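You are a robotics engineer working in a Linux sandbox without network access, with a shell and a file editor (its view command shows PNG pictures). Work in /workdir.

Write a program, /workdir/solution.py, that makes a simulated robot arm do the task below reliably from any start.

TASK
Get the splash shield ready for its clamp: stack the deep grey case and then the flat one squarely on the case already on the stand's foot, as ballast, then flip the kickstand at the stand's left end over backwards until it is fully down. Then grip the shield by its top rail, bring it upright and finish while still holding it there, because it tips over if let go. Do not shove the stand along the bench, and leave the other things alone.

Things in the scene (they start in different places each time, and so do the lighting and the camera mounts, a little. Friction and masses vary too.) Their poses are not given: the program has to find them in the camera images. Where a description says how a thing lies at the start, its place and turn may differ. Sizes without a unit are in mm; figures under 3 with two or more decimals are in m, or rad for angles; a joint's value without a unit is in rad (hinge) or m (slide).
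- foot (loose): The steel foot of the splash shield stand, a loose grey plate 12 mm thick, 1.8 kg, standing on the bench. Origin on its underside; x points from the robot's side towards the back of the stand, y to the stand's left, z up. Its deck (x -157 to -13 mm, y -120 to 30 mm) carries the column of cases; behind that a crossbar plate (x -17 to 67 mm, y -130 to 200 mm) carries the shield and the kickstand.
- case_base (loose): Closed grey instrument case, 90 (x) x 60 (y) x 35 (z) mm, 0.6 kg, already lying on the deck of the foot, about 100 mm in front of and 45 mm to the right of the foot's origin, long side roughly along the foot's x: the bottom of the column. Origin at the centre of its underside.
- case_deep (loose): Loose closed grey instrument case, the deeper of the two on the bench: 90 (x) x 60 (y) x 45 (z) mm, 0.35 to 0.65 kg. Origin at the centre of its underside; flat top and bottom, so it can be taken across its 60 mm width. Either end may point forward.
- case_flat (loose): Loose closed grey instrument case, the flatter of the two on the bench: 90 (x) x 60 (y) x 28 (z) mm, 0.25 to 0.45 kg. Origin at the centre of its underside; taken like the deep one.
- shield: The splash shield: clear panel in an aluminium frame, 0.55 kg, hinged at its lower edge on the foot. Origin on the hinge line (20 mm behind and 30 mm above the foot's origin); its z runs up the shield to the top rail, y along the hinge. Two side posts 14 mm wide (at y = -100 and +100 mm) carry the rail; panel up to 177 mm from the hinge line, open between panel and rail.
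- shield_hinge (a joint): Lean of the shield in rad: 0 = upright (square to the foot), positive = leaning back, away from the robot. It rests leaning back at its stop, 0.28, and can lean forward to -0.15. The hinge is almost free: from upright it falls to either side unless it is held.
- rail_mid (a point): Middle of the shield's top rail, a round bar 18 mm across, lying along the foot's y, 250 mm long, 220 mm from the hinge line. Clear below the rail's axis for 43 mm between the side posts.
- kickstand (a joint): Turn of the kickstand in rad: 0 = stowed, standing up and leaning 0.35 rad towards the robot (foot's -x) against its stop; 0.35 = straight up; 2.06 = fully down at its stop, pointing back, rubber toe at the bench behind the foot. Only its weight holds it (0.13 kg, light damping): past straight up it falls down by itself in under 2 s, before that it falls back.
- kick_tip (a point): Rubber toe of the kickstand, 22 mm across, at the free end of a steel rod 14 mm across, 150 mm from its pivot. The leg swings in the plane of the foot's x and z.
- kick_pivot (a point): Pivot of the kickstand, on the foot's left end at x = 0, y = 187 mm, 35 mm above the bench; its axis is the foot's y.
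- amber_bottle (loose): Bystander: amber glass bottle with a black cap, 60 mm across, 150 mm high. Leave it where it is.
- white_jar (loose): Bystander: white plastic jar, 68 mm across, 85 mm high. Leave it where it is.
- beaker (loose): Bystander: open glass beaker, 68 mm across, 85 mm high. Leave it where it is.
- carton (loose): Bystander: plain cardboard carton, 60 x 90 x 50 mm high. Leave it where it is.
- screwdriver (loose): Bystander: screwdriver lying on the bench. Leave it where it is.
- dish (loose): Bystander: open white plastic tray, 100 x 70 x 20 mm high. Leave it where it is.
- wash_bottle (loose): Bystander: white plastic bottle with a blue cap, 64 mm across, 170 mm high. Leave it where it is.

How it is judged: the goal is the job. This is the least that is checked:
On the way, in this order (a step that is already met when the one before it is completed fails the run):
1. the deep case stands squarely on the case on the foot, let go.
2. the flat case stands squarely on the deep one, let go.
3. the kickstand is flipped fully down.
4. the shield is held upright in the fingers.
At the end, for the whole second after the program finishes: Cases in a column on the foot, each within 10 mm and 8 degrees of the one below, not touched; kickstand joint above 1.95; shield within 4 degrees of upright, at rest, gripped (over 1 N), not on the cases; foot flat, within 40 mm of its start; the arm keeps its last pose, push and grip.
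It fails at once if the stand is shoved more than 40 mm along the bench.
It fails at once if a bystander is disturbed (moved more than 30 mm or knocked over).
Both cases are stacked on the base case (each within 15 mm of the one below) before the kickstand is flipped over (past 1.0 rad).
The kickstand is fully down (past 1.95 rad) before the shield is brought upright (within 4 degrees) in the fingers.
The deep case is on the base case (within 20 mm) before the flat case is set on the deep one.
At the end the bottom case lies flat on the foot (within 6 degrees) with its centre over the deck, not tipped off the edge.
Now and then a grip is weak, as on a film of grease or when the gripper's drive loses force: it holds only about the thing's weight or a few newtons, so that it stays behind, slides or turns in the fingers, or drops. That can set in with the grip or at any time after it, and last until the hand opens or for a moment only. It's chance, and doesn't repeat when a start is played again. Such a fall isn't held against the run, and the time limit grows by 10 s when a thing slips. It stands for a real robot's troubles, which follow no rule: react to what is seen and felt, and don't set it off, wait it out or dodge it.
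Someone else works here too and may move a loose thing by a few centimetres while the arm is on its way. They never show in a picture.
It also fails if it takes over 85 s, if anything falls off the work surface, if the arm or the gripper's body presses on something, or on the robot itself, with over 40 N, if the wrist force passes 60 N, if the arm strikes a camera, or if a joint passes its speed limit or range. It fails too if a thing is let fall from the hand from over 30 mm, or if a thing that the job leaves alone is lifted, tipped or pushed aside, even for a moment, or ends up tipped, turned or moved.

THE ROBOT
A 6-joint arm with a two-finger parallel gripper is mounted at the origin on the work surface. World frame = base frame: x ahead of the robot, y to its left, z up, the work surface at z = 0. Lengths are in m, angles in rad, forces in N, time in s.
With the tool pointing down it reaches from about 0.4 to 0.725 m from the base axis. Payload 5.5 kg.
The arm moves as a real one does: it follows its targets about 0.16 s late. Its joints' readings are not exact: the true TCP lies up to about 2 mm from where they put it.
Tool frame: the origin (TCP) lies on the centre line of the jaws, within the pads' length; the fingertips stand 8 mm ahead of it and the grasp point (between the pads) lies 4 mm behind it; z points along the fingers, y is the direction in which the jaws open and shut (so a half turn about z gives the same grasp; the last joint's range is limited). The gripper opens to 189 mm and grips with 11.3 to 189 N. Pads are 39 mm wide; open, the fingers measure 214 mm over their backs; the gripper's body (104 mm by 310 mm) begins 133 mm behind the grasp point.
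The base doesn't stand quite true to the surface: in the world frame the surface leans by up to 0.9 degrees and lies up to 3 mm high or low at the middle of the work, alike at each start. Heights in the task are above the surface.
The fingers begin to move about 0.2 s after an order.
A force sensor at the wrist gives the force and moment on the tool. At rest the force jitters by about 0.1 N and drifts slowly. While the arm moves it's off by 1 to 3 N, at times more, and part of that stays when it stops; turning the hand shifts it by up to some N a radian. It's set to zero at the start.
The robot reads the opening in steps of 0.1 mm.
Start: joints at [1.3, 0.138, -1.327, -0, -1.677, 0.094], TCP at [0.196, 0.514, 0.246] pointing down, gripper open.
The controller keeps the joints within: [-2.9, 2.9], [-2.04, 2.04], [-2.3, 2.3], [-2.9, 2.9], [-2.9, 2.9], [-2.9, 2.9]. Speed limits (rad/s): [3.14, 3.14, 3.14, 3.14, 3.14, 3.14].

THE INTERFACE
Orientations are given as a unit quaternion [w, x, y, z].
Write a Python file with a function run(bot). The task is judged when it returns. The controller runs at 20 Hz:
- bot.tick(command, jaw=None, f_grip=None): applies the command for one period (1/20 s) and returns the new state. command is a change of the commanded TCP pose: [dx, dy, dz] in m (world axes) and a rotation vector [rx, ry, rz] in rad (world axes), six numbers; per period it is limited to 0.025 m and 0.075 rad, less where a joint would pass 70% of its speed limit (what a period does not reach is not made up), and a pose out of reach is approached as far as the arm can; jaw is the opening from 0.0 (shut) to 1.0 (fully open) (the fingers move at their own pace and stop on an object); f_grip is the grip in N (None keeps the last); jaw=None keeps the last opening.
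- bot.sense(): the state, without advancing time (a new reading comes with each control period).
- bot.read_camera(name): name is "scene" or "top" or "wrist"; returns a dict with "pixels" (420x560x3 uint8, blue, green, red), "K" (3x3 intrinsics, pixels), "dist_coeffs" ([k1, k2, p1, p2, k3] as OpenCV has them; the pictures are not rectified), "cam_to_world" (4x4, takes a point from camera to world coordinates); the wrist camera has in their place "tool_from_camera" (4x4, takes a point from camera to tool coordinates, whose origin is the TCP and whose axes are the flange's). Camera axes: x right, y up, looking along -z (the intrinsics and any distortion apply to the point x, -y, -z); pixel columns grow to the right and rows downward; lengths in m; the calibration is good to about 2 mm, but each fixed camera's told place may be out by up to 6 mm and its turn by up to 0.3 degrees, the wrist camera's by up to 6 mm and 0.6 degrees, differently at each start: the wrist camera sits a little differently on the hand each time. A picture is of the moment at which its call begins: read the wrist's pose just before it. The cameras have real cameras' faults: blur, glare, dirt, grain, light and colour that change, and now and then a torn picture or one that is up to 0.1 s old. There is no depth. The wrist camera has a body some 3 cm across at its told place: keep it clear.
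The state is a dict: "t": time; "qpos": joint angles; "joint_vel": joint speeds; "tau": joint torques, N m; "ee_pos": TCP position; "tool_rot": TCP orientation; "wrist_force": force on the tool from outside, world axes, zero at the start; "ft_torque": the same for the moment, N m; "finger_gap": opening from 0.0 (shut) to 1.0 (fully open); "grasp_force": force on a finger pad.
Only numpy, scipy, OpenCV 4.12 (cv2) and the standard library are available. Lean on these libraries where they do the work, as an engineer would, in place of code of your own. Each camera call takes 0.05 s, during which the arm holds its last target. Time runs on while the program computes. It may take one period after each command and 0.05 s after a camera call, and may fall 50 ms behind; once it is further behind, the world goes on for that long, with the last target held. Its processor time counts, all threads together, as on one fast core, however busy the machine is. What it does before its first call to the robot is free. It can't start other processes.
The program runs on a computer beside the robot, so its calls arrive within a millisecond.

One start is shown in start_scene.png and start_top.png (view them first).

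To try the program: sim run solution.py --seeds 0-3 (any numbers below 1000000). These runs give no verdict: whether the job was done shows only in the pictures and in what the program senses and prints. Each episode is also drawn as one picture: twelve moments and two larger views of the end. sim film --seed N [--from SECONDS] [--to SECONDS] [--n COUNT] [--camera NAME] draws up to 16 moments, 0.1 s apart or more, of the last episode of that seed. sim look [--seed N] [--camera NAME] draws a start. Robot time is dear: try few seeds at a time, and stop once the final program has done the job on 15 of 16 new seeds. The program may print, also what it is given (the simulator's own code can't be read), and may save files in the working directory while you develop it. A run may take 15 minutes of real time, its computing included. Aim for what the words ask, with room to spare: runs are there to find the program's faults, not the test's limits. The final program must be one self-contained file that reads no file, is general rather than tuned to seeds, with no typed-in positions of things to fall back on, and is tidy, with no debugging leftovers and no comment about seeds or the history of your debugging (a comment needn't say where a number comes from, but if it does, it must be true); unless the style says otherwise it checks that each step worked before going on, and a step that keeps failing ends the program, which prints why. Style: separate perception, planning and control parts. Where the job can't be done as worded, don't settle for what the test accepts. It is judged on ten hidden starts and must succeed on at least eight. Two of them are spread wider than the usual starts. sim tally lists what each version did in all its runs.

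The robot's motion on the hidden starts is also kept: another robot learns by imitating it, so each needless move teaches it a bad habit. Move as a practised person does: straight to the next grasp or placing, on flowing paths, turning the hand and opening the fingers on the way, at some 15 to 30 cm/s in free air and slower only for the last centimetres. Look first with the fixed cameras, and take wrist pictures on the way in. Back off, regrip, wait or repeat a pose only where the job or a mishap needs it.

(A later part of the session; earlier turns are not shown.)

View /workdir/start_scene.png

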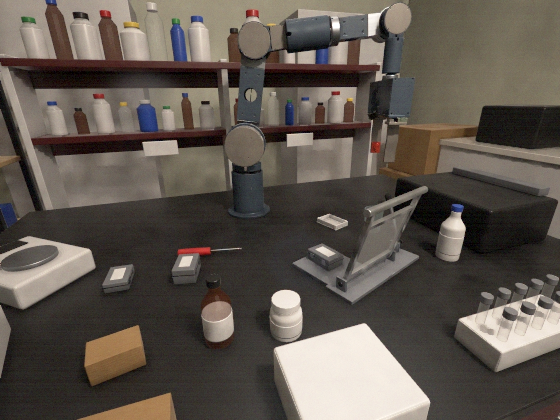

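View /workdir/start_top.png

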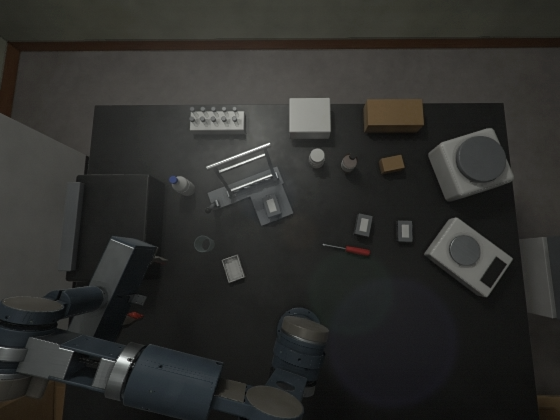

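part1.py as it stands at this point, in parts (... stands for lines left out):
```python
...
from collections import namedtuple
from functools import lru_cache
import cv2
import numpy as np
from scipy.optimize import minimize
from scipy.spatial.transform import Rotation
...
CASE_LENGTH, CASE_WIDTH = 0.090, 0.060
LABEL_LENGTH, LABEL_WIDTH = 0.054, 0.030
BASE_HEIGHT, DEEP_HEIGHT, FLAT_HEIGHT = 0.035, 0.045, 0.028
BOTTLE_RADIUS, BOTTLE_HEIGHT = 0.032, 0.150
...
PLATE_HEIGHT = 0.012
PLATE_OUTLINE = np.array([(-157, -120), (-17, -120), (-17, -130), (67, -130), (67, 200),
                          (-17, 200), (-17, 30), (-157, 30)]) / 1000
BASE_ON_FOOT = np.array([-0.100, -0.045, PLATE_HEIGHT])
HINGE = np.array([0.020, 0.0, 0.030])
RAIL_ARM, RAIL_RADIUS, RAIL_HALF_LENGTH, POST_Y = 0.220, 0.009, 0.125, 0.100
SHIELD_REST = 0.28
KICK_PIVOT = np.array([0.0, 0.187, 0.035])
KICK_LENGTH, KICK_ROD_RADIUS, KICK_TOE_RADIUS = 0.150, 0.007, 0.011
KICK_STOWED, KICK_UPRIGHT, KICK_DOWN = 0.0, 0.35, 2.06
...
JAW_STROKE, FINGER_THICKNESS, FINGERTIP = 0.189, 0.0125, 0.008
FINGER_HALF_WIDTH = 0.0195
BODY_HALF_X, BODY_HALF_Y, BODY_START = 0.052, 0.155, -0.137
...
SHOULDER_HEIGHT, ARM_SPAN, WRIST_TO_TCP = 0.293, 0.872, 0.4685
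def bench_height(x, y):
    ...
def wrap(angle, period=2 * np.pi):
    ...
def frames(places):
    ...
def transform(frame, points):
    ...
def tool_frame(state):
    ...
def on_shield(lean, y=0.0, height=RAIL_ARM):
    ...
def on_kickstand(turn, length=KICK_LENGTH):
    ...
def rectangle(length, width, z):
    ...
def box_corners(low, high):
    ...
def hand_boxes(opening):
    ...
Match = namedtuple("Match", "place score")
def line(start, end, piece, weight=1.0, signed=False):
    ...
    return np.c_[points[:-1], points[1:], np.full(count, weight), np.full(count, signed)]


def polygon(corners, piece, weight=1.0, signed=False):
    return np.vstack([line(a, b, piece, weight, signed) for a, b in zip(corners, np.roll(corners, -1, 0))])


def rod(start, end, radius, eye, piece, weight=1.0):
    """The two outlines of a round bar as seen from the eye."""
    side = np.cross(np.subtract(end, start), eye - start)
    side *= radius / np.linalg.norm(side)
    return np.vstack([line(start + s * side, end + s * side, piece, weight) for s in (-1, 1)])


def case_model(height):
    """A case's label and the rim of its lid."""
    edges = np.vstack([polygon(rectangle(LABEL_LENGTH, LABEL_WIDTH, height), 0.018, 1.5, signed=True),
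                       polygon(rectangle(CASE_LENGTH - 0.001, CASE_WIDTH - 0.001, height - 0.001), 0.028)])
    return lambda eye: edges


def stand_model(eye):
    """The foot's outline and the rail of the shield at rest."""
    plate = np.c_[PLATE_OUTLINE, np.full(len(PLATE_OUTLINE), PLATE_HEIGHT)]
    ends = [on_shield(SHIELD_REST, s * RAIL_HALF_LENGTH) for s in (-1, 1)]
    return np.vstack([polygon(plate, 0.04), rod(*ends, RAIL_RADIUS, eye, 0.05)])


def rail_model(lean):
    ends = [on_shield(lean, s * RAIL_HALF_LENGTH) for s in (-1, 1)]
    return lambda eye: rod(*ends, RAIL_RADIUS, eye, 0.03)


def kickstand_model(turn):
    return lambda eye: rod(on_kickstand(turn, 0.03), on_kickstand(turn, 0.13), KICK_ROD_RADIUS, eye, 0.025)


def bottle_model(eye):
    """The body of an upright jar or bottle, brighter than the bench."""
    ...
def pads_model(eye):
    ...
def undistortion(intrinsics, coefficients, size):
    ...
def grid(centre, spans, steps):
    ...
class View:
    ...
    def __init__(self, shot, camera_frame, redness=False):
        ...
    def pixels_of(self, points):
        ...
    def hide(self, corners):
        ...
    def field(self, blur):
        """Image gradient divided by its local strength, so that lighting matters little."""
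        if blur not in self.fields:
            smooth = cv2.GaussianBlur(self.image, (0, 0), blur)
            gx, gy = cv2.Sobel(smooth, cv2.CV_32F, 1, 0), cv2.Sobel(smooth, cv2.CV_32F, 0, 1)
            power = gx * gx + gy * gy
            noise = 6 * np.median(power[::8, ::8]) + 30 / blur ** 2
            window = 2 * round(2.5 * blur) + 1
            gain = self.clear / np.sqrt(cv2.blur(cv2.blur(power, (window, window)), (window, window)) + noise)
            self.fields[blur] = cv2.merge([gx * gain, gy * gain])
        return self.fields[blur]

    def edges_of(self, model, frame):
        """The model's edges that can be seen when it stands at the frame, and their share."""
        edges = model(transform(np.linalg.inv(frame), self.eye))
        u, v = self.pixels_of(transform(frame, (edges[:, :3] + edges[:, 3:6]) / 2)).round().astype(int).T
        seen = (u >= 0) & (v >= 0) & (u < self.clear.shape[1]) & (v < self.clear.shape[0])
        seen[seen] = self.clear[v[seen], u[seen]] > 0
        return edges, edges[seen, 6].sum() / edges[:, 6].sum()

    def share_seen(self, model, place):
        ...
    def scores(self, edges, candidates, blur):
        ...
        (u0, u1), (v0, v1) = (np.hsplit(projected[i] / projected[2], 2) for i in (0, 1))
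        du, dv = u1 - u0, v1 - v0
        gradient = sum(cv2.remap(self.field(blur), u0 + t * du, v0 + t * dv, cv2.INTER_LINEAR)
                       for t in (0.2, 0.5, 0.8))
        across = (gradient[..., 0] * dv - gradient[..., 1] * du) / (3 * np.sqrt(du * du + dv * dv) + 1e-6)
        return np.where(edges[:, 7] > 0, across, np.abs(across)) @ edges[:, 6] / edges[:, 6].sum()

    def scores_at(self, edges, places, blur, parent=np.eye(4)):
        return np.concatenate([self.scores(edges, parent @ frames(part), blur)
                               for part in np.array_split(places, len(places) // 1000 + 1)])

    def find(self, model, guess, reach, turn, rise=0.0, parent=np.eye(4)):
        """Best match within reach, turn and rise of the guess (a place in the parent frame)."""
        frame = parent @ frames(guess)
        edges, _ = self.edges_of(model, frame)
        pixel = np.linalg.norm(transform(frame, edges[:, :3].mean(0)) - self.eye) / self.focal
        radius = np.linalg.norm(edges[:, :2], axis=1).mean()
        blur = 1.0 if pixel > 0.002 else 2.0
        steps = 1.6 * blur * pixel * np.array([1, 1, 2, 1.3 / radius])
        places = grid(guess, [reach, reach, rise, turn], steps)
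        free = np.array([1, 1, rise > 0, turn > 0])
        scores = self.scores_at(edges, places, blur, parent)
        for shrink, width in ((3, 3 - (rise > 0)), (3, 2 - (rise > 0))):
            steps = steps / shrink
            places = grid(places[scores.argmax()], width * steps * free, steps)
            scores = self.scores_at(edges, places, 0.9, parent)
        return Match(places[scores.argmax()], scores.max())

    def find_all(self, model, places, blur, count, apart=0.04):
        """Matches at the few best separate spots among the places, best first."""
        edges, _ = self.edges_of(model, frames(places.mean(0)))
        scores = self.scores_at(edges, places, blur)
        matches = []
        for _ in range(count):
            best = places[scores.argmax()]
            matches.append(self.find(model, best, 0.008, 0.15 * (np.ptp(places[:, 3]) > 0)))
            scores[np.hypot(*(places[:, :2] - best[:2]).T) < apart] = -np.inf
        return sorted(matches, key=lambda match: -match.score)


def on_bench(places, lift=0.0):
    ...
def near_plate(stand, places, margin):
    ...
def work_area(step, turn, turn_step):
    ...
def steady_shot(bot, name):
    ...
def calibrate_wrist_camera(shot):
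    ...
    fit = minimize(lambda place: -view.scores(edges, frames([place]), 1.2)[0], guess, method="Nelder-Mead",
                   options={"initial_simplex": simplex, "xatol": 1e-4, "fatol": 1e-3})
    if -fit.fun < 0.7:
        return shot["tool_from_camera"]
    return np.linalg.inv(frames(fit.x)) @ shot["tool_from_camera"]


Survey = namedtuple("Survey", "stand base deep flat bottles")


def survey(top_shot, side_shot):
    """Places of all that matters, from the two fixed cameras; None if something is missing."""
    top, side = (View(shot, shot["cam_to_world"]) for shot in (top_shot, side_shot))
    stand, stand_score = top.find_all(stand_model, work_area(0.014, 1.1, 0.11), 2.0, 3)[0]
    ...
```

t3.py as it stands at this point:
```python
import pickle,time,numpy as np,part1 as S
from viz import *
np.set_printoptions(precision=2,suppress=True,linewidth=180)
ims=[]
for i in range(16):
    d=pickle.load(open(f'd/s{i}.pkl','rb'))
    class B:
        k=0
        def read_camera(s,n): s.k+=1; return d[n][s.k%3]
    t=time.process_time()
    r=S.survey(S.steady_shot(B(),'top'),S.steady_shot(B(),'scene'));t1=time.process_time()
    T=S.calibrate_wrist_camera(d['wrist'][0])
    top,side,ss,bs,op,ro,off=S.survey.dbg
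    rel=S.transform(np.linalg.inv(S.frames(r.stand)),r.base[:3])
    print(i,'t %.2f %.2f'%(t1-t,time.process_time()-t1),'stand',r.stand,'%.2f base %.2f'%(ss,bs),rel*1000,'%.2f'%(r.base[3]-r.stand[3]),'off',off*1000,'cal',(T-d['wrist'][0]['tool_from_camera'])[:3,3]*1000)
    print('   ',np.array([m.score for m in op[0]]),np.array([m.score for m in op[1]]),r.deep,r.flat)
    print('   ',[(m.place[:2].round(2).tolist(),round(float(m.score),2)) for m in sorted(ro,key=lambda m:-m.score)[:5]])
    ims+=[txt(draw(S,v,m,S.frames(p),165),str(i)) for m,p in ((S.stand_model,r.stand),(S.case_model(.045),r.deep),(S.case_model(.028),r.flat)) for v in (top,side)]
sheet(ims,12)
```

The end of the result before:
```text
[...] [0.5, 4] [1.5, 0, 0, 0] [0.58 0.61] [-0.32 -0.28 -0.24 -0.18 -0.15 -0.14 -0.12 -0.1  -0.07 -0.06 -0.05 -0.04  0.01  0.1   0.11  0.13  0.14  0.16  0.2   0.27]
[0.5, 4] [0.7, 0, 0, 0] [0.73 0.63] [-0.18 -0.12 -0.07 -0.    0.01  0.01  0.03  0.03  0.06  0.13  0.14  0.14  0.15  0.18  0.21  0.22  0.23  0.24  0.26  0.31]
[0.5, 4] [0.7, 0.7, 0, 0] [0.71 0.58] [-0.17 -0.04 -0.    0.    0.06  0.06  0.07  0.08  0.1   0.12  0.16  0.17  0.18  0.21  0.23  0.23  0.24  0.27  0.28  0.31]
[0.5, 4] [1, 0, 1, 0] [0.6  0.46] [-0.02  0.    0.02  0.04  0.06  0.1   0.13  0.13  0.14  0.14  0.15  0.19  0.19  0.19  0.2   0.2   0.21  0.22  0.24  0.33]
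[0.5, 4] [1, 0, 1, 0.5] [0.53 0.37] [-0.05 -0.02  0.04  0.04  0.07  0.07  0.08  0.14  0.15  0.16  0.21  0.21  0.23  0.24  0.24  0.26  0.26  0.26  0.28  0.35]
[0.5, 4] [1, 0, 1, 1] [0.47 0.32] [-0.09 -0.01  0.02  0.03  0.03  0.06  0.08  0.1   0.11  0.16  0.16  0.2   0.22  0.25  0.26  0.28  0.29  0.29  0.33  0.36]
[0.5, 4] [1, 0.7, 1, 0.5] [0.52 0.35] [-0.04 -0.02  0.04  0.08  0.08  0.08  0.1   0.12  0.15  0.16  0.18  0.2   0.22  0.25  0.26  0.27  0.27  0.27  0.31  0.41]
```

```bash
cd /workdir; python3 - <<'E'
s=open('part1.py').read()
s=s.replace("6 * np.median(power[::8, ::8]) + 30 / blur ** 2","3 * np.median(power[::8, ::8]) + 15 / blur ** 2")
a=s.index("def line(");b=s.index("def rod(")
s=s[:a]+'''EDGE = np.dtype([("start", float, 3), ("end", float, 3), ("signed", bool), ("twin", int), ("pairing", float)])


def line(start, end, piece, signed=False):
    """An edge cut into short pieces. A signed edge is brighter on its left, seen from the camera."""
    count = max(1, round(np.linalg.norm(np.subtract(end, start)) / piece))
    points = np.linspace(start, end, count + 1)
    edges = np.zeros(count, EDGE)
    edges["start"], edges["end"], edges["signed"] = points[:-1], points[1:], signed
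    return edges


def polygon(corners, piece, signed=False, pairing=0.0):
    """A closed outline. With pairing, a piece counts only as far as the opposite one shows too."""
    edges = np.hstack([line(a, b, piece, signed) for a, b in zip(corners, np.roll(corners, -1, 0))])
    index = np.arange(len(edges))
    edges["twin"], edges["pairing"] = np.roll(index, len(edges) // 2) - index, pairing
    return edges


'''+s[b:]
s=s.replace("def rod(start, end, radius, eye, piece, weight=1.0)","def rod(start, end, radius, eye, piece)").replace("piece, weight) for s in","piece) for s in")
s=s.replace("np.vstack([line","np.hstack([line").replace("np.vstack([polygon","np.hstack([polygon")
s=s.replace("0.018, 1.5, signed=True)","0.018, True, pairing=1.0)").replace("""                       polygon(rectangle(CASE_LENGTH - 0.001, CASE_WIDTH - 0.001, height - 0.001), 0.028)])""","""                       polygon(rim, 0.028, pairing=0.4)])""").replace('''lid."""\n''','''lid."""\n    rim = rectangle(CASE_LENGTH - 0.001, CASE_WIDTH - 0.001, height - 0.001)\n''')
a=s.index("def rail_model");b=s.index("def kickstand_model")
s=s[:a]+s[b:]
s=s.replace('''def stand_model(eye):
    """The foot's outline and the rail of the shield at rest."""
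    plate = np.c_[PLATE_OUTLINE, np.full(len(PLATE_OUTLINE), PLATE_HEIGHT)]
''','''def foot_model(eye):
    return polygon(np.c_[PLATE_OUTLINE, np.full(len(PLATE_OUTLINE), PLATE_HEIGHT)], 0.04)


def stand_model(eye):
    """The foot's outline and the rail of the shield at rest."""
''').replace("polygon(plate, 0.04)","foot_model(eye)")
a=s.index("    def edges_of");b=s.index("    def scores_at")
s=s[:a]+'''    def sees(self, edges, frame):
        u, v = self.pixels_of(transform(frame, (edges["start"] + edges["end"]) / 2)).round().astype(int).T
        seen = (u >= 0) & (v >= 0) & (u < self.clear.shape[1]) & (v < self.clear.shape[0])
        seen[seen] = self.clear[v[seen], u[seen]] > 0
        return seen

    def edges_of(self, model, frame):
        """The model's edges when it stands at the frame; those whose twin is hidden count alone."""
        edges = model(transform(np.linalg.inv(frame), self.eye)).copy()
        edges["pairing"] *= self.sees(edges, frame)[np.arange(len(edges)) + edges["twin"]]
        return edges

    def share_seen(self, model, place):
        return self.sees(self.edges_of(model, frames(place)), frames(place)).mean()

    def scores(self, edges, candidates, blur):
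        """Mean gradient across the edges for each candidate frame: about 1.2 for a clean match."""
        ends = np.c_[np.vstack([edges["start"], edges["end"]]), np.ones(2 * len(edges))].astype(np.float32)
        projected = (self.projection @ candidates).astype(np.float32).transpose(1, 0, 2) @ ends.T
        (u0, u1), (v0, v1) = (np.hsplit(projected[i] / projected[2], 2) for i in (0, 1))
        du, dv = u1 - u0, v1 - v0
        gradient = sum(cv2.remap(self.field(blur), u0 + t * du, v0 + t * dv, cv2.INTER_LINEAR)
                       for t in (0.2, 0.5, 0.8))
        across = (gradient[..., 0] * dv - gradient[..., 1] * du) / (3 * np.sqrt(du * du + dv * dv) + 1e-6)
        across = np.where(edges["signed"], across, np.abs(across))
        unpaired = np.maximum(across - across[:, np.arange(len(edges)) + edges["twin"]], 0)
        return across.mean(1) - unpaired @ edges["pairing"] / len(edges)

'''+s[b:]
s=s.replace("edges, _ = self.edges_of","edges = self.edges_of").replace("edges[:, :3].mean(0)",'edges["start"].mean(0)').replace("edges[:, :2]",'edges["start"][:, :2]')
s=s[:s.index("Survey = named")]
open('part1.py','w').write(s)
E
cat > part2.py <<'E'
def wrist_view(shot, state, mount, held_corners=None):
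    """A wrist picture with the hand, and what it holds, left out."""
    tool = tool_frame(state)
    view = View(shot, tool @ mount)
    opening = state["finger_gap"] * JAW_STROKE
    boxes = hand_boxes(opening)[1:] + [((-BODY_HALF_X, -BODY_HALF_Y, -0.190), (BODY_HALF_X, BODY_HALF_Y, -0.178))]
    for side in (-1, 1):
        boxes.append(((-0.026, side * opening / 2, -0.178), (0.026, side * BODY_HALF_Y, -0.130)))
    for low, high in boxes:
        view.hide(transform(tool, box_corners(low, high)))
    if held_corners is not None:
        view.hide(transform(tool, held_corners))
    return view


def apart(a, b):
    """How far two places of a half-turn symmetric thing differ, at its ends."""
    return np.hypot(*(a - b)[:2]) + 0.03 * abs(wrap(a[3] - b[3], np.pi))


class Thing:
    """The estimated place of one thing, kept up to date from wrist pictures."""

    def __init__(self, name, model, place, height=0.0):
        self.name, self.model, self.place, self.height = name, model, place, height
        self.sightings = 0
        self.in_sight = False   # the last picture that had it in view confirmed the estimate
        self.rival = None       # a match elsewhere, which waits for a second picture

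    def observe(self, view, reach=0.05, turn=0.5):
        share = view.share_seen(self.model, self.place)
        if share < 0.55:
            return
        match = view.find(self.model, self.place, 0.006, 0.05)
        if match.score < 0.85 * share:
            elsewhere = view.find(self.model, self.place, reach, turn)
            if elsewhere.score > match.score + 0.08:
                match = elsewhere
        rival, self.rival, self.in_sight = self.rival, None, False
        if match.score < 0.33 * share:
            return
        if apart(match.place, self.place) < (0.005 if self.sightings else 0.012):
            gain = np.clip(match.score * share, 0.3, 0.7) if self.sightings else 0.9
        elif rival is not None and apart(match.place, rival) < 0.005:
            gain = 1.0
        else:
            self.rival = match.place
            return
        self.place = self.place + gain * (match.place - self.place)
        self.sightings += 1
        self.in_sight = True


def case_at(name, height, place):
    return Thing(name, case_model(height), place, height)


class Scene:
    """All that is known of the bench."""

    def __init__(self, stand, base, deep, flat, bottles):
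        self.stand = Thing("stand", stand_model, stand)
        self.base = case_at("base case", BASE_HEIGHT, base)
        self.deep = case_at("deep case", DEEP_HEIGHT, deep)
        self.flat = case_at("flat case", FLAT_HEIGHT, flat)
        self.cases = [self.base, self.deep, self.flat]
        self.bottles = bottles

    def observe_stand(self, view):
        """Track the stand; its first sighting also tells how far the top camera is out."""
        before, first = self.stand.place, self.stand.sightings == 0
        self.stand.observe(view, 0.04, 0.1)
        for case in self.cases:
            if case.sightings == 0 and (first or case is self.base):
                case.place = case.place + (self.stand.place - before) * [1, 1, 0, 0]

    def on_stand(self, points):
        return transform(frames(self.stand.place), points)

    def resting(self, places):
        """The places, each at the height of the bench or of the foot's plate beneath it."""
        return on_bench(places, PLATE_HEIGHT * near_plate(self.stand.place, places, 0.0))


def pair_cases(lead, other, area):
    """The deep and the flat case: spots found in the lead view, heights told by the other one."""
    spots = lead.find_all(case_model(BASE_HEIGHT), area, 1.0, 8)
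    options = []
    for height in (DEEP_HEIGHT, FLAT_HEIGHT):
        model, matches = case_model(height), []
        for spot in spots:
            ray = (spot.place[:3] - lead.eye) / (spot.place[2] + BASE_HEIGHT - lead.eye[2])
            first = lead.find(model, spot.place + np.r_[ray[:2] * (height - BASE_HEIGHT), 0, 0], 0, 0)
            matches.append(Match(first.place, first.score + other.find(model, first.place, 0.006, 0.05).score))
        options.append(matches)
    pairs = [(deep, flat) for deep in options[0] for flat in options[1]
             if np.hypot(*(deep.place - flat.place)[:2]) > CASE_WIDTH]
    return max(pairs, key=lambda pair: pair[0].score + pair[1].score)


def survey(top_shot, side_shot):
    """The scene as the two fixed cameras show it; None if something is missing."""
    top, side = (View(shot, shot["cam_to_world"]) for shot in (top_shot, side_shot))
    stand, stand_score = top.find_all(stand_model, work_area(0.014, 1.1, 0.11), 2.0, 3)[0]
    base = top.find(case_model(BASE_HEIGHT), np.r_[transform(frames(stand), BASE_ON_FOOT), stand[3]], 0.012, 0.2)

    # Bring the side camera into line with the top one, so that their parallax tells heights.
    side_frame = side_shot["cam_to_world"].copy()
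    side_frame[:2, 3] += (stand - side.find(stand_model, stand, 0.025, 0.02).place)[:2]
    side = View(side_shot, side_frame)

    area = work_area(0.007, np.pi / 2 - 0.1, np.pi / 13)
    area = area[~near_plate(stand, area, 0.025)]
    pairs = [pair_cases(top, side, area)]
    if min(case.score for case in pairs[0]) < 1.6:
        pairs.append(pair_cases(side, top, area))
    deep, flat = max(pairs, key=lambda pair: pair[0].score + pair[1].score)
    if stand_score < 0.7 or min(deep.score, flat.score) < 0.9:
        return None

    area = work_area(0.006, 0, 1)
    free = ~near_plate(stand, area, 0.025)
    for case in (deep, flat):
        free &= np.hypot(*(area - case.place)[:, :2].T) > CASE_WIDTH
    bottles = [match.place for match in top.find_all(bottle_model, area[free], 1.0, 8)
               if match.score + side.find(bottle_model, match.place, 0.012, 0).score > 1.6]
    return Scene(stand, base.place, deep.place, flat.place, bottles)


def hand_frame(state):
    """The upright frame at the TCP of a hand that points down."""
    return tool_frame(state) @ np.diag([1.0, -1.0, -1.0, 1.0])


def find_in_hand(view, state, case, grip):
    """The place of a held case in the hand frame, and whether it still sits at its height."""
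    level = view.find(case.model, grip, 0.008, 0.03, parent=hand_frame(state))
    lower = view.find(case.model, grip - [0, 0, 0.008, 0], 0.008, 0, 0.012, hand_frame(state))
    if lower.place[2] < grip[2] - 0.003 and lower.score > level.score + 0.08:
        return lower.place, False
    if level.score < 0.3:
        return grip, False
    return level.place, True


def find_fallen(view, scene, case, support, around):
    """The best match of a case that left the hand near a point: on the bench, the foot or the column."""
    places = scene.resting(grid(np.r_[around, 0, 0], [0.13, 0.13, 0, np.pi / 2 - 0.1], [0.005, 0.005, 1, np.pi / 15]))
    for other in scene.cases:
        if other is not case:
            places = places[np.hypot(*(places - other.place)[:, :2].T) > 0.9 * CASE_WIDTH]
    on_column = grid(support.place + [0, 0, support.height, 0], [0.04, 0.03, 0, 0.8], [0.005, 0.005, 1, 0.2])
    matches = view.find_all(case.model, places, 2.5, 4) + view.find_all(case.model, on_column, 2.5, 1)
    return max(matches, key=lambda match: match.score)


def kickstand_evidence(views, stand):
    """How clearly the views show the kickstand down, and how clearly stowed."""
    return [np.mean([view.find(kickstand_model(turn), stand, 0.002, 0).score for view in views])
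            for turn in (KICK_DOWN, KICK_STOWED)]


# ======================================================================================
# Planning: hand poses, and paths made of smooth strokes that overlap
# ======================================================================================

SPEED, ACCELERATION = 0.27, 0.65
TURN_LEVER = 0.3            # a turn of the hand takes as long as this much travel per rad
CLEARANCE = 0.015
CASE_OPENING = 0.082
PICK_HOVER, PLACE_HOVER, RAIL_HOVER = 0.065, 0.022, 0.045


class Stroke:
    """A change of hand pose with smooth ends, optionally bowed sideways."""

    def __init__(self, delta, start=0.0, speed=SPEED, bow=np.zeros(5), at_least=0.15):
        self.delta, self.start, self.bow = np.array(delta, float), start, bow
        length = np.linalg.norm(np.r_[self.delta[:3], TURN_LEVER * self.delta[3:], 2.5 * bow])
        speed = max(min(speed, np.sqrt(length * ACCELERATION)), 1e-6)
        self.duration = max(length / speed + speed / ACCELERATION, at_least)
        self.ramp = min(0.5, max(speed / ACCELERATION, at_least / 2) / self.duration)

    @property
    def end(self):
        return self.start + self.duration

    def offset(self, time):
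        def ramped(u):
            u = np.maximum(u, 0)
            return np.where(u < self.ramp, u / 2 - self.ramp / (2 * np.pi) * np.sin(np.pi * u / self.ramp),
                            u - self.ramp / 2)

        u = np.clip((np.asarray(time)[..., None] - self.start) / self.duration, 0, 1)
        done = (ramped(u) - ramped(u - 1 + self.ramp)) / (1 - self.ramp)
        return done * self.delta + 4 * done * (1 - done) * self.bow


def vertical(distance):
    return np.array([0, 0, distance, 0, 0], float)


def hand_rotation(poses):
    return Rotation.from_euler("ZX", np.asarray(poses)[..., 3:5] + [0, np.pi])


def wrist_distance(poses):
    """Distance from the arm's shoulder to its wrist."""
    wrist = poses[..., :3] - hand_rotation(poses).apply([0, 0, WRIST_TO_TCP])
    return np.linalg.norm(wrist - [0, 0, SHOULDER_HEIGHT], axis=-1)


def held_box(case, grip):
    """A held case as (low, high) corners in the tool frame."""
    return ((grip[0] - CASE_LENGTH / 2, -CASE_WIDTH / 2, -grip[2] - case.height),
            (grip[0] + CASE_LENGTH / 2, CASE_WIDTH / 2, -grip[2]))


def obstacles(scene, held=None, kickstand=KICK_STOWED):
    """What the hand must keep clear of, as balls (x, y, z, radius)."""
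    shield = [on_shield(SHIELD_REST, y, height) for y in np.linspace(-POST_Y, POST_Y, 7)
              for height in np.linspace(0.02, 0.19, 7)]
    rail = [on_shield(SHIELD_REST, y) for y in np.linspace(-0.12, 0.12, 11)]
    leg = [on_kickstand(kickstand, length) for length in np.linspace(0, KICK_LENGTH, 7)]
    groups = [(scene.on_stand(shield + rail + leg), KICK_TOE_RADIUS), (np.array([[0, 0, SHOULDER_HEIGHT]]), 0.16)]
    for case in scene.cases:
        if case is not held:
            lid = grid(np.array([0, 0, case.height - 0.006, 0]), [0.039, 0.024, 0, 0], [0.0195, 0.024, 1, 1])
            groups.append((transform(frames(case.place), lid[:, :3]), 0.006))
    for bottle in scene.bottles:
        heights = np.linspace(BOTTLE_RADIUS, BOTTLE_HEIGHT - BOTTLE_RADIUS, 5)
        groups.append((bottle[:3] + np.outer(heights, [0, 0, 1]), BOTTLE_RADIUS))
    return np.vstack([np.c_[points, np.full(len(points), radius)] for points, radius in groups])


def clearances(poses, boxes, balls):
    """Distance of each ball from the hand's boxes, for each pose."""
    local = (balls[:, :3] - poses[:, None, :3]) @ hand_rotation(poses).as_matrix()
    outside = [np.maximum(np.maximum(low - local, local - high), 0) for low, high in np.array(boxes)]
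    return np.sqrt(np.min([np.einsum("pbi,pbi->pb", gap, gap) for gap in outside], axis=0)) - balls[:, 3]


def transfer_strokes(start, goal, height, bow, square):
    """Up to a height, across and down to the goal; the corners are rounded unless square."""
    across = (goal - start) * [1, 1, 0, 1, 1]
    sideways = np.array([-across[1], across[0], 0, 0, 0]) / (np.hypot(*across[:2]) + 1e-9)
    up = Stroke(vertical(height - start[2]))
    delay = (0.75 * up.duration if square else 0.28) if height > start[2] + 0.01 else 0.0
    over = Stroke(across, delay, bow=bow * sideways)
    down = Stroke(vertical(goal[2] - height), at_least=0.15 if square else 0.45 * over.duration)
    down.start = max(over.end - (0.3 if square else down.duration), 0.7 * up.duration)
    return [stroke for stroke in (up, over, down) if np.abs(stroke.delta).max() > 1e-5]


def plan_transfer(start, goal, boxes, balls):
    """The most direct strokes from start to goal that keep clear of the balls and within reach."""
    ends = np.array([start, goal])
    wanted = np.minimum(clearances(ends, boxes, balls).min(0) - 0.002, CLEARANCE)
    inner = min(0.41, np.hypot(*ends[:, :2].T).min() - 0.01)
    options = [(rise, bow, square) for rise in (0, 0.03, 0.07, 0.12, 0.18) for square in (False, True)
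               for bow in (0, -0.03, 0.03, -0.06, 0.06, -0.10, 0.10, -0.14, 0.14)]
    best, best_margin = None, -np.inf
    for rise, bow, square in sorted(options, key=lambda o: 2 * o[0] + abs(o[1]) + 0.08 * o[2]):
        strokes = transfer_strokes(start, goal, max(start[2], goal[2]) + rise, bow, square)
        if not strokes:
            return strokes
        times = np.linspace(0, max(stroke.end for stroke in strokes), 40)
        poses = start + sum(stroke.offset(times) for stroke in strokes)
        margin = min(np.hypot(*poses[:, :2].T).min() - inner, ARM_SPAN - 0.02 - wrist_distance(poses).max())
        if margin > best_margin:
            margin = min(margin, (clearances(poses, boxes, balls) - wanted).min())
        if margin >= 0:
            return strokes
        if margin > best_margin:
            best, best_margin = strokes, margin
    if best_margin < -0.010:
        raise Failure("no clear path for the hand")
    return best


def nearest_turn(yaw, reference):
    """The yaw, or the same grasp half a turn on, nearest to the reference."""
    return reference + wrap(yaw - reference, np.pi)


def grasp_height(case):
    """TCP height over a case's underside: high enough for the gripper's body to clear the bottles."""
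    return max(0.022, case.height - 0.018)


def grasp_pose(case, reference_yaw):
    x, y, z, yaw = case.place
    return np.array([x, y, z + grasp_height(case), nearest_turn(yaw, reference_yaw), 0.0])


def choose_grasp_yaw(case, yaw_now, yaw_next):
    """Of the two ways round, the one that needs less turning and keeps the last joint in range."""
    bearing = np.arctan2(case.place[1], case.place[0]) + 0.1
    options = [yaw for yaw in wrap(case.place[3], np.pi) + np.pi * np.arange(-1, 2) if abs(yaw - bearing) < 2.3]
    return min(options, key=lambda yaw: abs(yaw - yaw_next) + 0.3 * abs(yaw - yaw_now))


def placing_pose(support, grip, reference_yaw):
    """The hand pose that stands the held case squarely on the support."""
    yaw = nearest_turn(support.place[3], reference_yaw)
    tcp = transform(frames(np.r_[support.place[:3], yaw]), np.array([0, 0, support.height]) - grip[:3])
    return np.r_[tcp, yaw, 0.0]


def stand_pose(scene, point, lean=0.0):
    """The hand at a point of the foot's frame, its jaws opening along the foot's x."""
    return np.r_[scene.on_stand(point), scene.stand.place[3] + np.pi / 2, lean]


def kick_pose(scene, finger_x):
    """The hand with the back of its far finger at this x of the foot, level with the stowed toe."""
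    back = CASE_OPENING / 2 + FINGER_THICKNESS
    return stand_pose(scene, [finger_x - back, KICK_PIVOT[1], on_kickstand(KICK_STOWED)[2] - 0.006])


def rail_pose(scene, shield_lean, hand_lean):
    """The hand round the rail's middle; it leans by hand_lean while the shield is at rest."""
    lean = hand_lean + shield_lean - SHIELD_REST
    return stand_pose(scene, on_shield(shield_lean) - 0.008 * np.array([np.sin(lean), 0, np.cos(lean)]), lean)


def choose_rail_lean(scene):
    """Straight down if the arm reaches the rail easily, else pointing outwards as much as needed."""
    for lean in np.arange(0, -0.5, -0.05):
        if wrist_distance(rail_pose(scene, SHIELD_REST, lean) + vertical(RAIL_HOVER)) < ARM_SPAN - 0.06:
            break
    return lean


# ======================================================================================
# Control: following the strokes, the jaws, and touch
# ======================================================================================

PERIOD = 0.05
CASE_GRIP, RAIL_GRIP = 25.0, 15.0


class Arm:
    """Follows the sum of all running strokes, so that a new one blends into the motion."""

    def __init__(self, bot):
        self.bot, self.state = bot, bot.sense()
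        self.base = self.command = self.measured()
        self.strokes, self.clock, self.owed = [], 0.0, 0.0
        self.jaw = self.force = None

    def measured(self):
        yaw, roll = Rotation.from_quat(self.state["tool_rot"], scalar_first=True).as_euler("ZXY")[:2]
        frame = tool_frame(self.state)
        return np.r_[frame[:3, 3], np.arctan2(frame[1, 0], frame[0, 0]), np.arctan2(-frame[2, 1], -frame[2, 2])]

    @property
    def goal(self):
        return self.base + sum(stroke.delta for stroke in self.strokes)

    @property
    def time_left(self):
        return max([stroke.end - self.clock for stroke in self.strokes], default=0.0)

    @property
    def opening(self):
        return self.state["finger_gap"] * JAW_STROKE

    def add(self, *strokes):
        for stroke in strokes:
            stroke.start += self.clock
            self.strokes.append(stroke)

    def steer(self, goal, speed=0.15):
        if np.abs(goal - self.goal).max() > 0.0003:
            self.add(Stroke(goal - self.goal, speed=speed, at_least=0.25))

    def halt(self):
        """Stop where the hand is now."""
        self.strokes, self.base = [], self.base * [0, 0, 0, 1, 1]
        self.base = np.r_[self.state["ee_pos"], self.command[3:]]

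    def brake(self):
        """Run out smoothly instead of finishing the strokes."""
        def planned(time):
            return self.base + sum(stroke.offset(time) for stroke in self.strokes)

        run_out = planned(self.clock + PERIOD) - planned(self.clock)
        self.base, self.strokes = planned(self.clock), []
        self.add(Stroke(1.5 * run_out, speed=1.0))

    def set_jaws(self, opening, force=None):
        self.jaw, self.force = opening / JAW_STROKE, force

    def step(self, lead=0.0):
        self.clock += PERIOD + self.owed + lead
        self.owed = lead
        for stroke in [stroke for stroke in self.strokes if stroke.end <= self.clock]:
            self.base = self.base + stroke.delta
            self.strokes.remove(stroke)
        change = self.base + sum(stroke.offset(self.clock) for stroke in self.strokes) - self.command
        change /= max(1.0, np.linalg.norm(change[:3]) / 0.0245, np.linalg.norm(change[3:]) / 0.073)
        turn = (hand_rotation(self.command + change) * hand_rotation(self.command).inv()).as_rotvec()
        self.state = self.bot.tick(np.r_[change[:3], turn], self.jaw, self.force)
        self.command = self.command + change

    def step_and_shoot(self):
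        """A wrist picture on the move: the steps before and after make up for the period it takes."""
        self.step(lead=PERIOD / 2)
        return self.bot.read_camera("wrist")

    def finish(self, early=0.0):
        while self.time_left > early:
            self.step()

    def wait(self, condition, timeout):
        for _ in range(round(timeout / PERIOD)):
            if condition():
                return True
            self.step()
        return condition()

    def grip(self, width, force):
        """Shut the jaws; whether they stopped on something of this width."""
        self.set_jaws(0.0, force)
        self.wait(lambda: self.state["grasp_force"] > 0.7 * force and self.opening < width + 0.005, 1.0)
        return abs(self.opening - width) < 0.005

    def feel_down(self, distance, speed):
        """Creep down until the wrist feels support; whether it did."""
        forces = [self.state["wrist_force"][2]]
        self.add(Stroke(vertical(-distance), speed=speed))
        while self.time_left > 0:
            self.step()
            forces.append(self.state["wrist_force"][2])
            if forces[-1] > np.median(forces[-8:-1]) + 3.5:
                self.halt()
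                return True
        return False


# ======================================================================================
# The job
# ======================================================================================

ATTEMPTS = 4


class Failure(Exception):
    """A step cannot be done."""


class Job:
    def __init__(self, bot):
        self.bot, self.arm = bot, Arm(bot)
        self.mount = calibrate_wrist_camera(bot.read_camera("wrist"))
        for _ in range(ATTEMPTS):
            self.side_shot = steady_shot(bot, "scene")
            self.scene = survey(steady_shot(bot, "top"), self.side_shot)
            if self.scene:
                return
        raise Failure("the fixed cameras do not show the stand and both loose cases")

    def look(self, held_corners=None):
        shot = self.arm.step_and_shoot()
        return wrist_view(shot, self.arm.state, self.mount, held_corners)

    def travel(self, goal, balls, watch, ready, held=(), mishap=lambda: False):
        """Go to goal(), which follows what watch() sees on the way; whether ready() came true.

        Returns a little before the motion ends, so that the next stroke blends in."""
        arm = self.arm
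        opening = CASE_WIDTH if held else CASE_OPENING
        arm.add(*plan_transfer(arm.goal, goal(), hand_boxes(opening) + list(held), balls))
        deadline = arm.clock + arm.time_left + 1.5
        while arm.clock < deadline:
            for _ in range(3 if arm.time_left > 0.7 else 1):
                arm.step()
                if mishap():
                    return False
            watch()
            arm.steer(goal())
            if arm.time_left < 0.45 and ready():
                arm.finish(early=0.25)
                return True
        return False

    # ---- the cases

    def pick(self, case, support):
        """Take a case across its width; whether it is in the hand."""
        arm, scene = self.arm, self.scene
        yaw = choose_grasp_yaw(case, arm.goal[3], scene.stand.place[3])

        def watch():
            view = self.look()
            if np.hypot(*(view.eye - case.place[:3])[:2]) < 0.25:
                case.observe(view)
            else:
                scene.observe_stand(view)
                support.observe(view)

        arm.set_jaws(CASE_OPENING)
        case.in_sight = False
        if not self.travel(lambda: grasp_pose(case, yaw) + vertical(PICK_HOVER), obstacles(scene),
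                           watch, lambda: case.in_sight):
            return False
        arm.add(Stroke(grasp_pose(case, yaw) - arm.goal, speed=0.15))
        arm.finish(early=0.05)
        return arm.grip(CASE_WIDTH, CASE_GRIP) and arm.state["grasp_force"] > 0.5 * CASE_GRIP

    def place(self, case, support):
        """Carry the held case to the support and stand it there; False if it left the hand."""
        arm, scene = self.arm, self.scene
        grip, steady, looks = np.array([0, 0, -grasp_height(case), 0]), True, 0

        def watch():
            nonlocal grip, steady, looks
            view = self.look()
            if looks == 0 or arm.time_left < 0.7:
                grip, level = find_in_hand(view, arm.state, case, grip)
                steady &= level
            looks += 1
            view.hide(transform(tool_frame(arm.state), box_corners(*held_box(case, grip))))
            support.observe(view)

        def lost():
            return arm.opening < CASE_WIDTH - 0.008

        def goal():
            return placing_pose(support, grip, scene.stand.place[3])

        self.travel(lambda: goal() + vertical(PLACE_HOVER), obstacles(scene, case), watch,
                    lambda: True, [held_box(case, grip)], lost)
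        if lost():
            return False
        short = 0.001 if steady else 0.012
        arm.add(Stroke(goal() + vertical(short) - arm.goal, speed=0.08))
        arm.finish()
        arm.feel_down(short + 0.006, 0.008)
        case.place = np.r_[transform(hand_frame(arm.state), grip[:3]), arm.command[3]]
        case.place[2] = support.place[2] + support.height
        return not lost()

    def let_go(self):
        self.arm.set_jaws(CASE_OPENING)
        if not self.arm.wait(lambda: self.arm.opening > CASE_WIDTH + 0.004, 1.5):
            raise Failure("the jaws do not open")

    def stands_square(self, case, support):
        """Whether the case just let go is seen squarely on its support."""
        case.sightings = 0
        for _ in range(3):
            case.observe(self.look())
            x, y, _ = transform(np.linalg.inv(frames(support.place)), case.place[:3])
            askew = abs(wrap(case.place[3] - support.place[3], np.pi))
            if case.in_sight and np.hypot(x, y) < 0.0055 and askew < 0.08:
                return True
        return False

    def search(self, case, support, around):
        """Rise for a wider view and find a case that is not where it was expected."""
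        arm, scene = self.arm, self.scene
        arm.set_jaws(CASE_OPENING)
        for height, back in ((0.17, 0.04), (0.24, 0.09)):
            yaw = arm.goal[3]
            post = np.array([around[0] - back * np.cos(yaw), around[1] - back * np.sin(yaw), height, yaw, 0])
            arm.add(*plan_transfer(arm.goal, post, hand_boxes(CASE_OPENING), obstacles(scene, case)))
            arm.finish()
            view = self.look()
            support.observe(view)
            match = find_fallen(view, scene, case, support, around)
            if match.score > 0.45:
                case.place, case.sightings = match.place, 0
                return
        raise Failure(f"the {case.name} is not to be found lying flat")

    def stack(self, case, support):
        arm = self.arm
        for _ in range(ATTEMPTS):
            if not self.pick(case, support):
                print(f"no firm grip on the {case.name}")
                self.let_go()
                if not case.in_sight or not self.seen_again(case):
                    self.search(case, support, case.place[:2])
            elif not self.place(case, support):
                print(f"the {case.name} slipped out of the hand")
                around = arm.state["ee_pos"][:2]
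                arm.brake()
                self.search(case, support, around)
            else:
                self.let_go()
                if self.stands_square(case, support):
                    return
                print(f"the {case.name} does not stand squarely")
                if not case.in_sight:
                    self.search(case, support, case.place[:2])
        raise Failure(f"the {case.name} could not be stacked")

    def seen_again(self, case):
        for _ in range(2):
            case.observe(self.look())
        return case.in_sight

    # ---- the kickstand and the shield

    def push_kickstand(self):
        """Push the toe past upright with the back of a finger."""
        arm, scene = self.arm, self.scene
        before = on_kickstand(KICK_STOWED)[0] - KICK_TOE_RADIUS - 0.022
        if not self.travel(lambda: kick_pose(scene, before), obstacles(scene),
                           lambda: scene.observe_stand(self.look()), lambda: scene.stand.in_sight):
            raise Failure("the stand is not to be seen")
        arm.add(Stroke(kick_pose(scene, 0.025) - arm.goal, speed=0.13))
        arm.finish(early=0.2)

    def reach_rail(self, lean):
        """Bring the open hand over the rail; whether the kickstand is seen down on the way."""
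        scene, down = self.scene, False

        def watch():
            nonlocal down
            view = self.look()
            scene.observe_stand(view)
            if not down and self.arm.time_left < 1.0:
                side = View(self.bot.read_camera("scene"), scene.side_frame)
                lying, stowed = kickstand_evidence([view, side], scene.stand.place)
                down = lying > max(0.45, stowed)

        return self.travel(lambda: rail_pose(scene, SHIELD_REST, lean) + vertical(RAIL_HOVER),
                           obstacles(scene, kickstand=KICK_DOWN), watch, lambda: down and scene.stand.in_sight)

    def flip_kickstand(self, lean):
        for _ in range(ATTEMPTS - 1):
            self.push_kickstand()
            if self.reach_rail(lean):
                return
            print("the kickstand is not seen down")
        raise Failure("the kickstand does not go down")

    def raise_shield(self, lean):
        """Grip the rail and swing it about the hinge; whether the shield is then held upright."""
        arm, scene = self.arm, self.scene
        # Shutting a little in front of the rail lifts the shield off its stop instead of pressing on it.
        gripped = SHIELD_REST - 0.012
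        arm.add(Stroke(rail_pose(scene, gripped, lean) - arm.goal, speed=0.15))
        arm.finish(early=0.1)
        if not arm.grip(2 * RAIL_RADIUS, RAIL_GRIP):
            return False
        first, middle, last = (rail_pose(scene, angle, lean) for angle in (gripped, gripped / 2, 0.0))
        arm.add(Stroke(last - arm.goal, speed=0.12, bow=middle - (first + last) / 2))
        arm.finish()
        arm.wait(lambda: np.abs(arm.state["joint_vel"]).max() < 0.01, 0.6)
        foot = self.look().find(foot_model, scene.stand.place, 0.02, 0.05)
        x, _, z = transform(np.linalg.inv(frames(foot.place)), arm.state["ee_pos"]) - HINGE
        print("final", np.degrees(np.arctan2(x, z)), foot.score, arm.opening, arm.state["grasp_force"])
        return True

    def do(self):
        scene = self.scene
        self.stack(scene.deep, scene.base)
        self.stack(scene.flat, scene.deep)
        lean = choose_rail_lean(scene)
        self.flip_kickstand(lean)
        self.raise_shield(lean)


def run(bot):
    try:
        Job(bot).do()
    except Failure as failure:
        print(f"Stopped: {failure}.")
E
python3 - <<'E'
s=open('/workdir/part1.py').read()+open('/workdir/part2.py').read()
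s=s.replace("def __init__(self, stand, base, deep, flat, bottles):","def __init__(self, stand, base, deep, flat, bottles, side_frame):").replace("        self.bottles = bottles\n","        self.bottles, self.side_frame = bottles, side_frame\n").replace("flat.place, bottles)","flat.place, bottles, side_frame)")
s=s.replace("""        for case in self.cases:
            if case.sightings == 0 and (first or case is self.base):
                case.place = case.place + (self.stand.place - before) * [1, 1, 0, 0]
""","""        shift = (self.stand.place - before) * [1, 1, 0, 0]
        for case in self.cases:
            if case.sightings == 0 and (first or case is self.base):
                case.place = case.place + shift
        if first:
            self.side_frame[:3, 3] += shift[:3]
""")
s=s.replace('''        yaw, roll = Rotation.from_quat(self.state["tool_rot"], scalar_first=True).as_euler("ZXY")[:2]\n''','').replace("self.strokes, self.base = [], self.base * [0, 0, 0, 1, 1]\n        self.base = np.r_","self.strokes, self.base = [], np.r_")
open('/workdir/solution.py','w').write(s)
E
cat > devtail.py <<'E'

import pickle, time as _time
_run = run
REC = {'ticks': [], 'pics': [], 'obs': [], 'ev': []}
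np.set_printoptions(precision=1, suppress=True, linewidth=200)
class _Bot:
    def __init__(s, b): s.b = b; s.st = None
    def sense(s): s.st = s.b.sense(); return s.st
    def tick(s, c, jaw=None, f=None):
        jaw, f = _inject(s, jaw, f)
        s.st = s.b.tick(c, jaw, f); REC['ticks'].append((s.st, np.array(c), jaw)); return s.st
    def read_camera(s, n):
        c = s.b.read_camera(n); REC['pics'].append((n, s.st, c)); return c
def _inject(s, jaw, f): return jaw, f
def _now(): return REC['ticks'][-1][0]['t'] if REC['ticks'] else 0
def _wrap(owner, name, show):
    get = owner.__getitem__ if isinstance(owner, dict) else lambda n: getattr(owner, n)
    f = get(name)
    def g(*a, **k):
        r = f(*a, **k); show(a, r); return r
    owner.__setitem__(name, g) if isinstance(owner, dict) else setattr(owner, name, g)
def _log(*a): REC['ev'].append('%.2f ' % _now() + ' '.join(str(x) for x in a))
_finds = []
_wrap(View, 'find', lambda a, r: _finds.append(r))
_obs = Thing.observe
def _observe(self, view, *a):
    _finds.clear(); p = self.place.copy(); _obs(self, view, *a)
    if _finds:
        _log('  obs', self.name, 'sh %.2f' % view.share_seen(self.model, p), *['%s %.2f' % ((m.place - p)[[0, 1, 3]] * 1000, m.score) for m in _finds], self.in_sight, self.place * 1000)
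        REC['obs'].append((len(REC['pics']) - 1, self.name, self.height, p, self.place.copy(), list(_finds)))
Thing.observe = _observe
_wrap(globals(), 'find_in_hand', lambda a, r: _log('  hand', r[0] * 1000, r[1], *['%s %.2f' % (m.place * 1000, m.score) for m in _finds[-2:]]))
_wrap(globals(), 'kickstand_evidence', lambda a, r: _log('  kick', *['%.2f' % m.score for m in _finds[-4:]]))
_wrap(globals(), 'find_fallen', lambda a, r: _log('FALLEN', r.place * 1000, r.score))
_wrap(globals(), 'pair_cases', lambda a, r: _log('pair', *['%s %.2f' % (m.place * 1000, m.score) for m in r]))
_wrap(globals(), 'calibrate_wrist_camera', lambda a, r: REC.update(mount=r))
_last = []
_wrap(globals(), 'transfer_strokes', lambda a, r: _last.append((round(a[2] - max(a[0][2], a[1][2]), 2), a[3], a[4])))
_wrap(globals(), 'plan_transfer', lambda a, r: (_log('plan', a[1] * 1000, _last[-1], len(_last)), _last.clear()))
for _n in ('pick', 'place', 'stands_square', 'push_kickstand', 'reach_rail', 'raise_shield'):
    _wrap(Job, _n, lambda a, r, n=_n: _log(n.upper(), r, 'gap %.1f f %.1f' % (a[0].arm.opening * 1000, a[0].arm.state['grasp_force']), 'lag', (a[0].arm.measured() - a[0].arm.command) * 1000,
        (a[1].place - a[2].place) * 1000 if n == 'stands_square' else ''))
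_wrap(Arm, 'feel_down', lambda a, r: _log('feel', r, a[0].state['ee_pos'] * 1000, np.array([t[0]['wrist_force'][2] for t in REC['ticks'][-10:]])))
def run(bot):
    try:
        _run(_Bot(bot))
    finally:
        key = int(abs([p for p in REC['pics'] if p[0] == 'top'][0][2]['cam_to_world'][0, 3]) * 1e6)
        print('KEY', key)
        pickle.dump({k: ([(o[:5] + ([tuple(m) for m in o[5]],)) for o in v] if k == 'obs' else v) for k, v in REC.items()}, open(f'd/run_{key}.pkl', 'wb'))
        open(f'd/run_{key}.txt', 'w').write('\n'.join(REC['ev']) + '\n')
E
cat > go.sh <<'E'
#!/bin/bash
# usage: go.sh seeds [extra tail]
cd /workdir; cat solution.py devtail.py $2 > dev.py
sim run dev.py --seeds $1 | tee last.log | grep -v -e KEY -e printed
python3 - <<'P'
import re,os
for l in open('last.log'):
    m=re.match(r'seed (\d+):',l)
    if m: s=m[1]
    m=re.search(r'KEY (\d+)',l)
    if m:
        for e in ('pkl','txt'): os.rename(f'd/run_{m[1]}.{e}',f'd/r{s}.{e}')
P
E
chmod +x go.sh
cat > t3.py <<'E'
import pickle,time,numpy as np,solution as S
np.set_printoptions(precision=2,suppress=True,linewidth=180)
pc=S.pair_cases
def w(*a):
    r=pc(*a); print('   ',[(m.place.round(3).tolist(),round(float(m.score),2)) for m in r]); return r
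S.pair_cases=w
for i in range(16):
    d=pickle.load(open(f'd/s{i}.pkl','rb'))
    class B:
        k=0
        def read_camera(s,n): s.k+=1; return d[n][s.k%3]
    t=time.process_time()
    r=S.survey(S.steady_shot(B(),'top'),S.steady_shot(B(),'scene'));t1=time.process_time()
    T=S.calibrate_wrist_camera(d['wrist'][0])
    print(i,'t %.2f'%(t1-t),r.stand.place,(T-d['wrist'][0]['tool_from_camera'])[:3,3]*1000,S.choose_rail_lean(r))
E
OMP_NUM_THREADS=1 python3 t3.py
```

```text
    [([0.447, -0.402, 0.001, 1.391], 2.43), ([0.458, -0.187, 0.001, 1.336], 2.48)]
0 t 0.59 [ 0.56  0.17  0.   -0.1 ] [ 2.9  -0.61  1.35] 0.0
    [([0.576, -0.103, 0.002, 0.242], 2.58), ([0.417, -0.483, 0.001, 0.664], 2.53)]
1 t 0.54 [0.49 0.21 0.   0.55] [ 2.16  4.76 -0.17] 0.0
    [([0.562, -0.39, 0.002, 1.389], 2.43), ([0.544, -0.203, 0.002, 0.967], 2.04)]
2 t 0.55 [0.59 0.12 0.   0.16] [ 3.92 -1.79 -1.39] -0.05
    [([0.488, -0.281, 0.001, 1.09], 2.24), ([0.43, -0.429, 0.001, 1.269], 2.38)]
3 t 0.59 [ 0.61 -0.    0.   -0.31] [-0.83  1.18  1.64] -0.05
    [([0.515, -0.268, 0.002, -0.118], 1.87), ([0.504, -0.097, 0.001, -0.087], 2.28)]
4 t 0.56 [ 0.61  0.09  0.   -0.25] [-1.24  0.85 -5.25] -0.05
    [([0.482, -0.298, 0.002, 1.479], 2.45), ([0.397, -0.211, 0.001, 1.536], 2.44)]
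5 t 0.55 [ 0.61  0.05  0.   -0.12] [-4.64 -2.03 -3.29] -0.05
    [([0.478, -0.281, 0.001, 1.025], 2.32), ([0.491, -0.111, 0.001, -0.086], 2.42)]
6 t 0.51 [0.57 0.2  0.   0.2 ] [ 0.09 -0.68  3.83] -0.05
    [([0.408, -0.302, 0.001, -1.392], 2.34), ([0.527, -0.34, 0.002, 1.42], 2.41)]
7 t 0.45 [0.54 0.28 0.   0.16] [0.27 2.15 0.33] -0.05
    [([0.475, -0.351, 0.001, 0.301], 2.33), ([0.47, -0.231, 0.001, 0.909], 1.89)]
8 t 0.63 [ 0.51  0.15  0.   -0.2 ] [0.93 0.83 0.59] 0.0
    [([0.356, -0.299, 0.001, -1.391], 2.07), ([0.596, -0.4, 0.002, 1.511], 2.15)]
9 t 0.60 [0.5  0.21 0.   0.42] [-1.05 -2.88  0.1 ] 0.0
    [([0.49, -0.155, 0.001, 0.783], 2.45), ([0.526, -0.407, 0.002, -0.725], 2.53)]
10 t 0.62 [0.49 0.19 0.   0.35] [ 2.68  5.22 -3.7 ] 0.0
    [([0.471, -0.407, 0.002, -1.359], 2.14), ([0.523, -0.28, 0.002, 0.543], 2.42)]
11 t 0.63 [ 0.57  0.03  0.   -0.71] [ 4.53 -3.37 -3.12] 0.0
    [([0.548, -0.266, 0.002, 0.513], 2.3), ([0.512, -0.089, 0.001, -1.024], 2.36)]
12 t 0.56 [0.51 0.28 0.   0.31] [-2.46  1.23  3.16] 0.0
    [([0.519, -0.265, 0.002, 0.424], 2.54), ([0.411, -0.146, 0.001, -0.725], 2.41)]
13 t 0.60 [ 0.5   0.22  0.   -0.2 ] [-0.87 -4.31  3.07] 0.0
    [([0.558, -0.439, 0.002, -0.15], 2.53), ([0.451, -0.231, 0.001, 0.57], 2.41)]
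14 t 0.56 [ 0.6   0.02  0.   -0.35] [ 1.65 -0.76  0.25] 0.0
    [([0.532, -0.371, 0.002, -0.242], 1.96), ([0.597, -0.218, 0.002, 1.208], 1.52)]
    [([0.528, -0.371, 0.002, -0.408], 1.96), ([0.223, 0.231, -0.001, 1.933], 1.0)]
15 t 0.88 [ 0.56  0.1   0.   -0.17] [-0.86  6.02  3.13] 0.0
```

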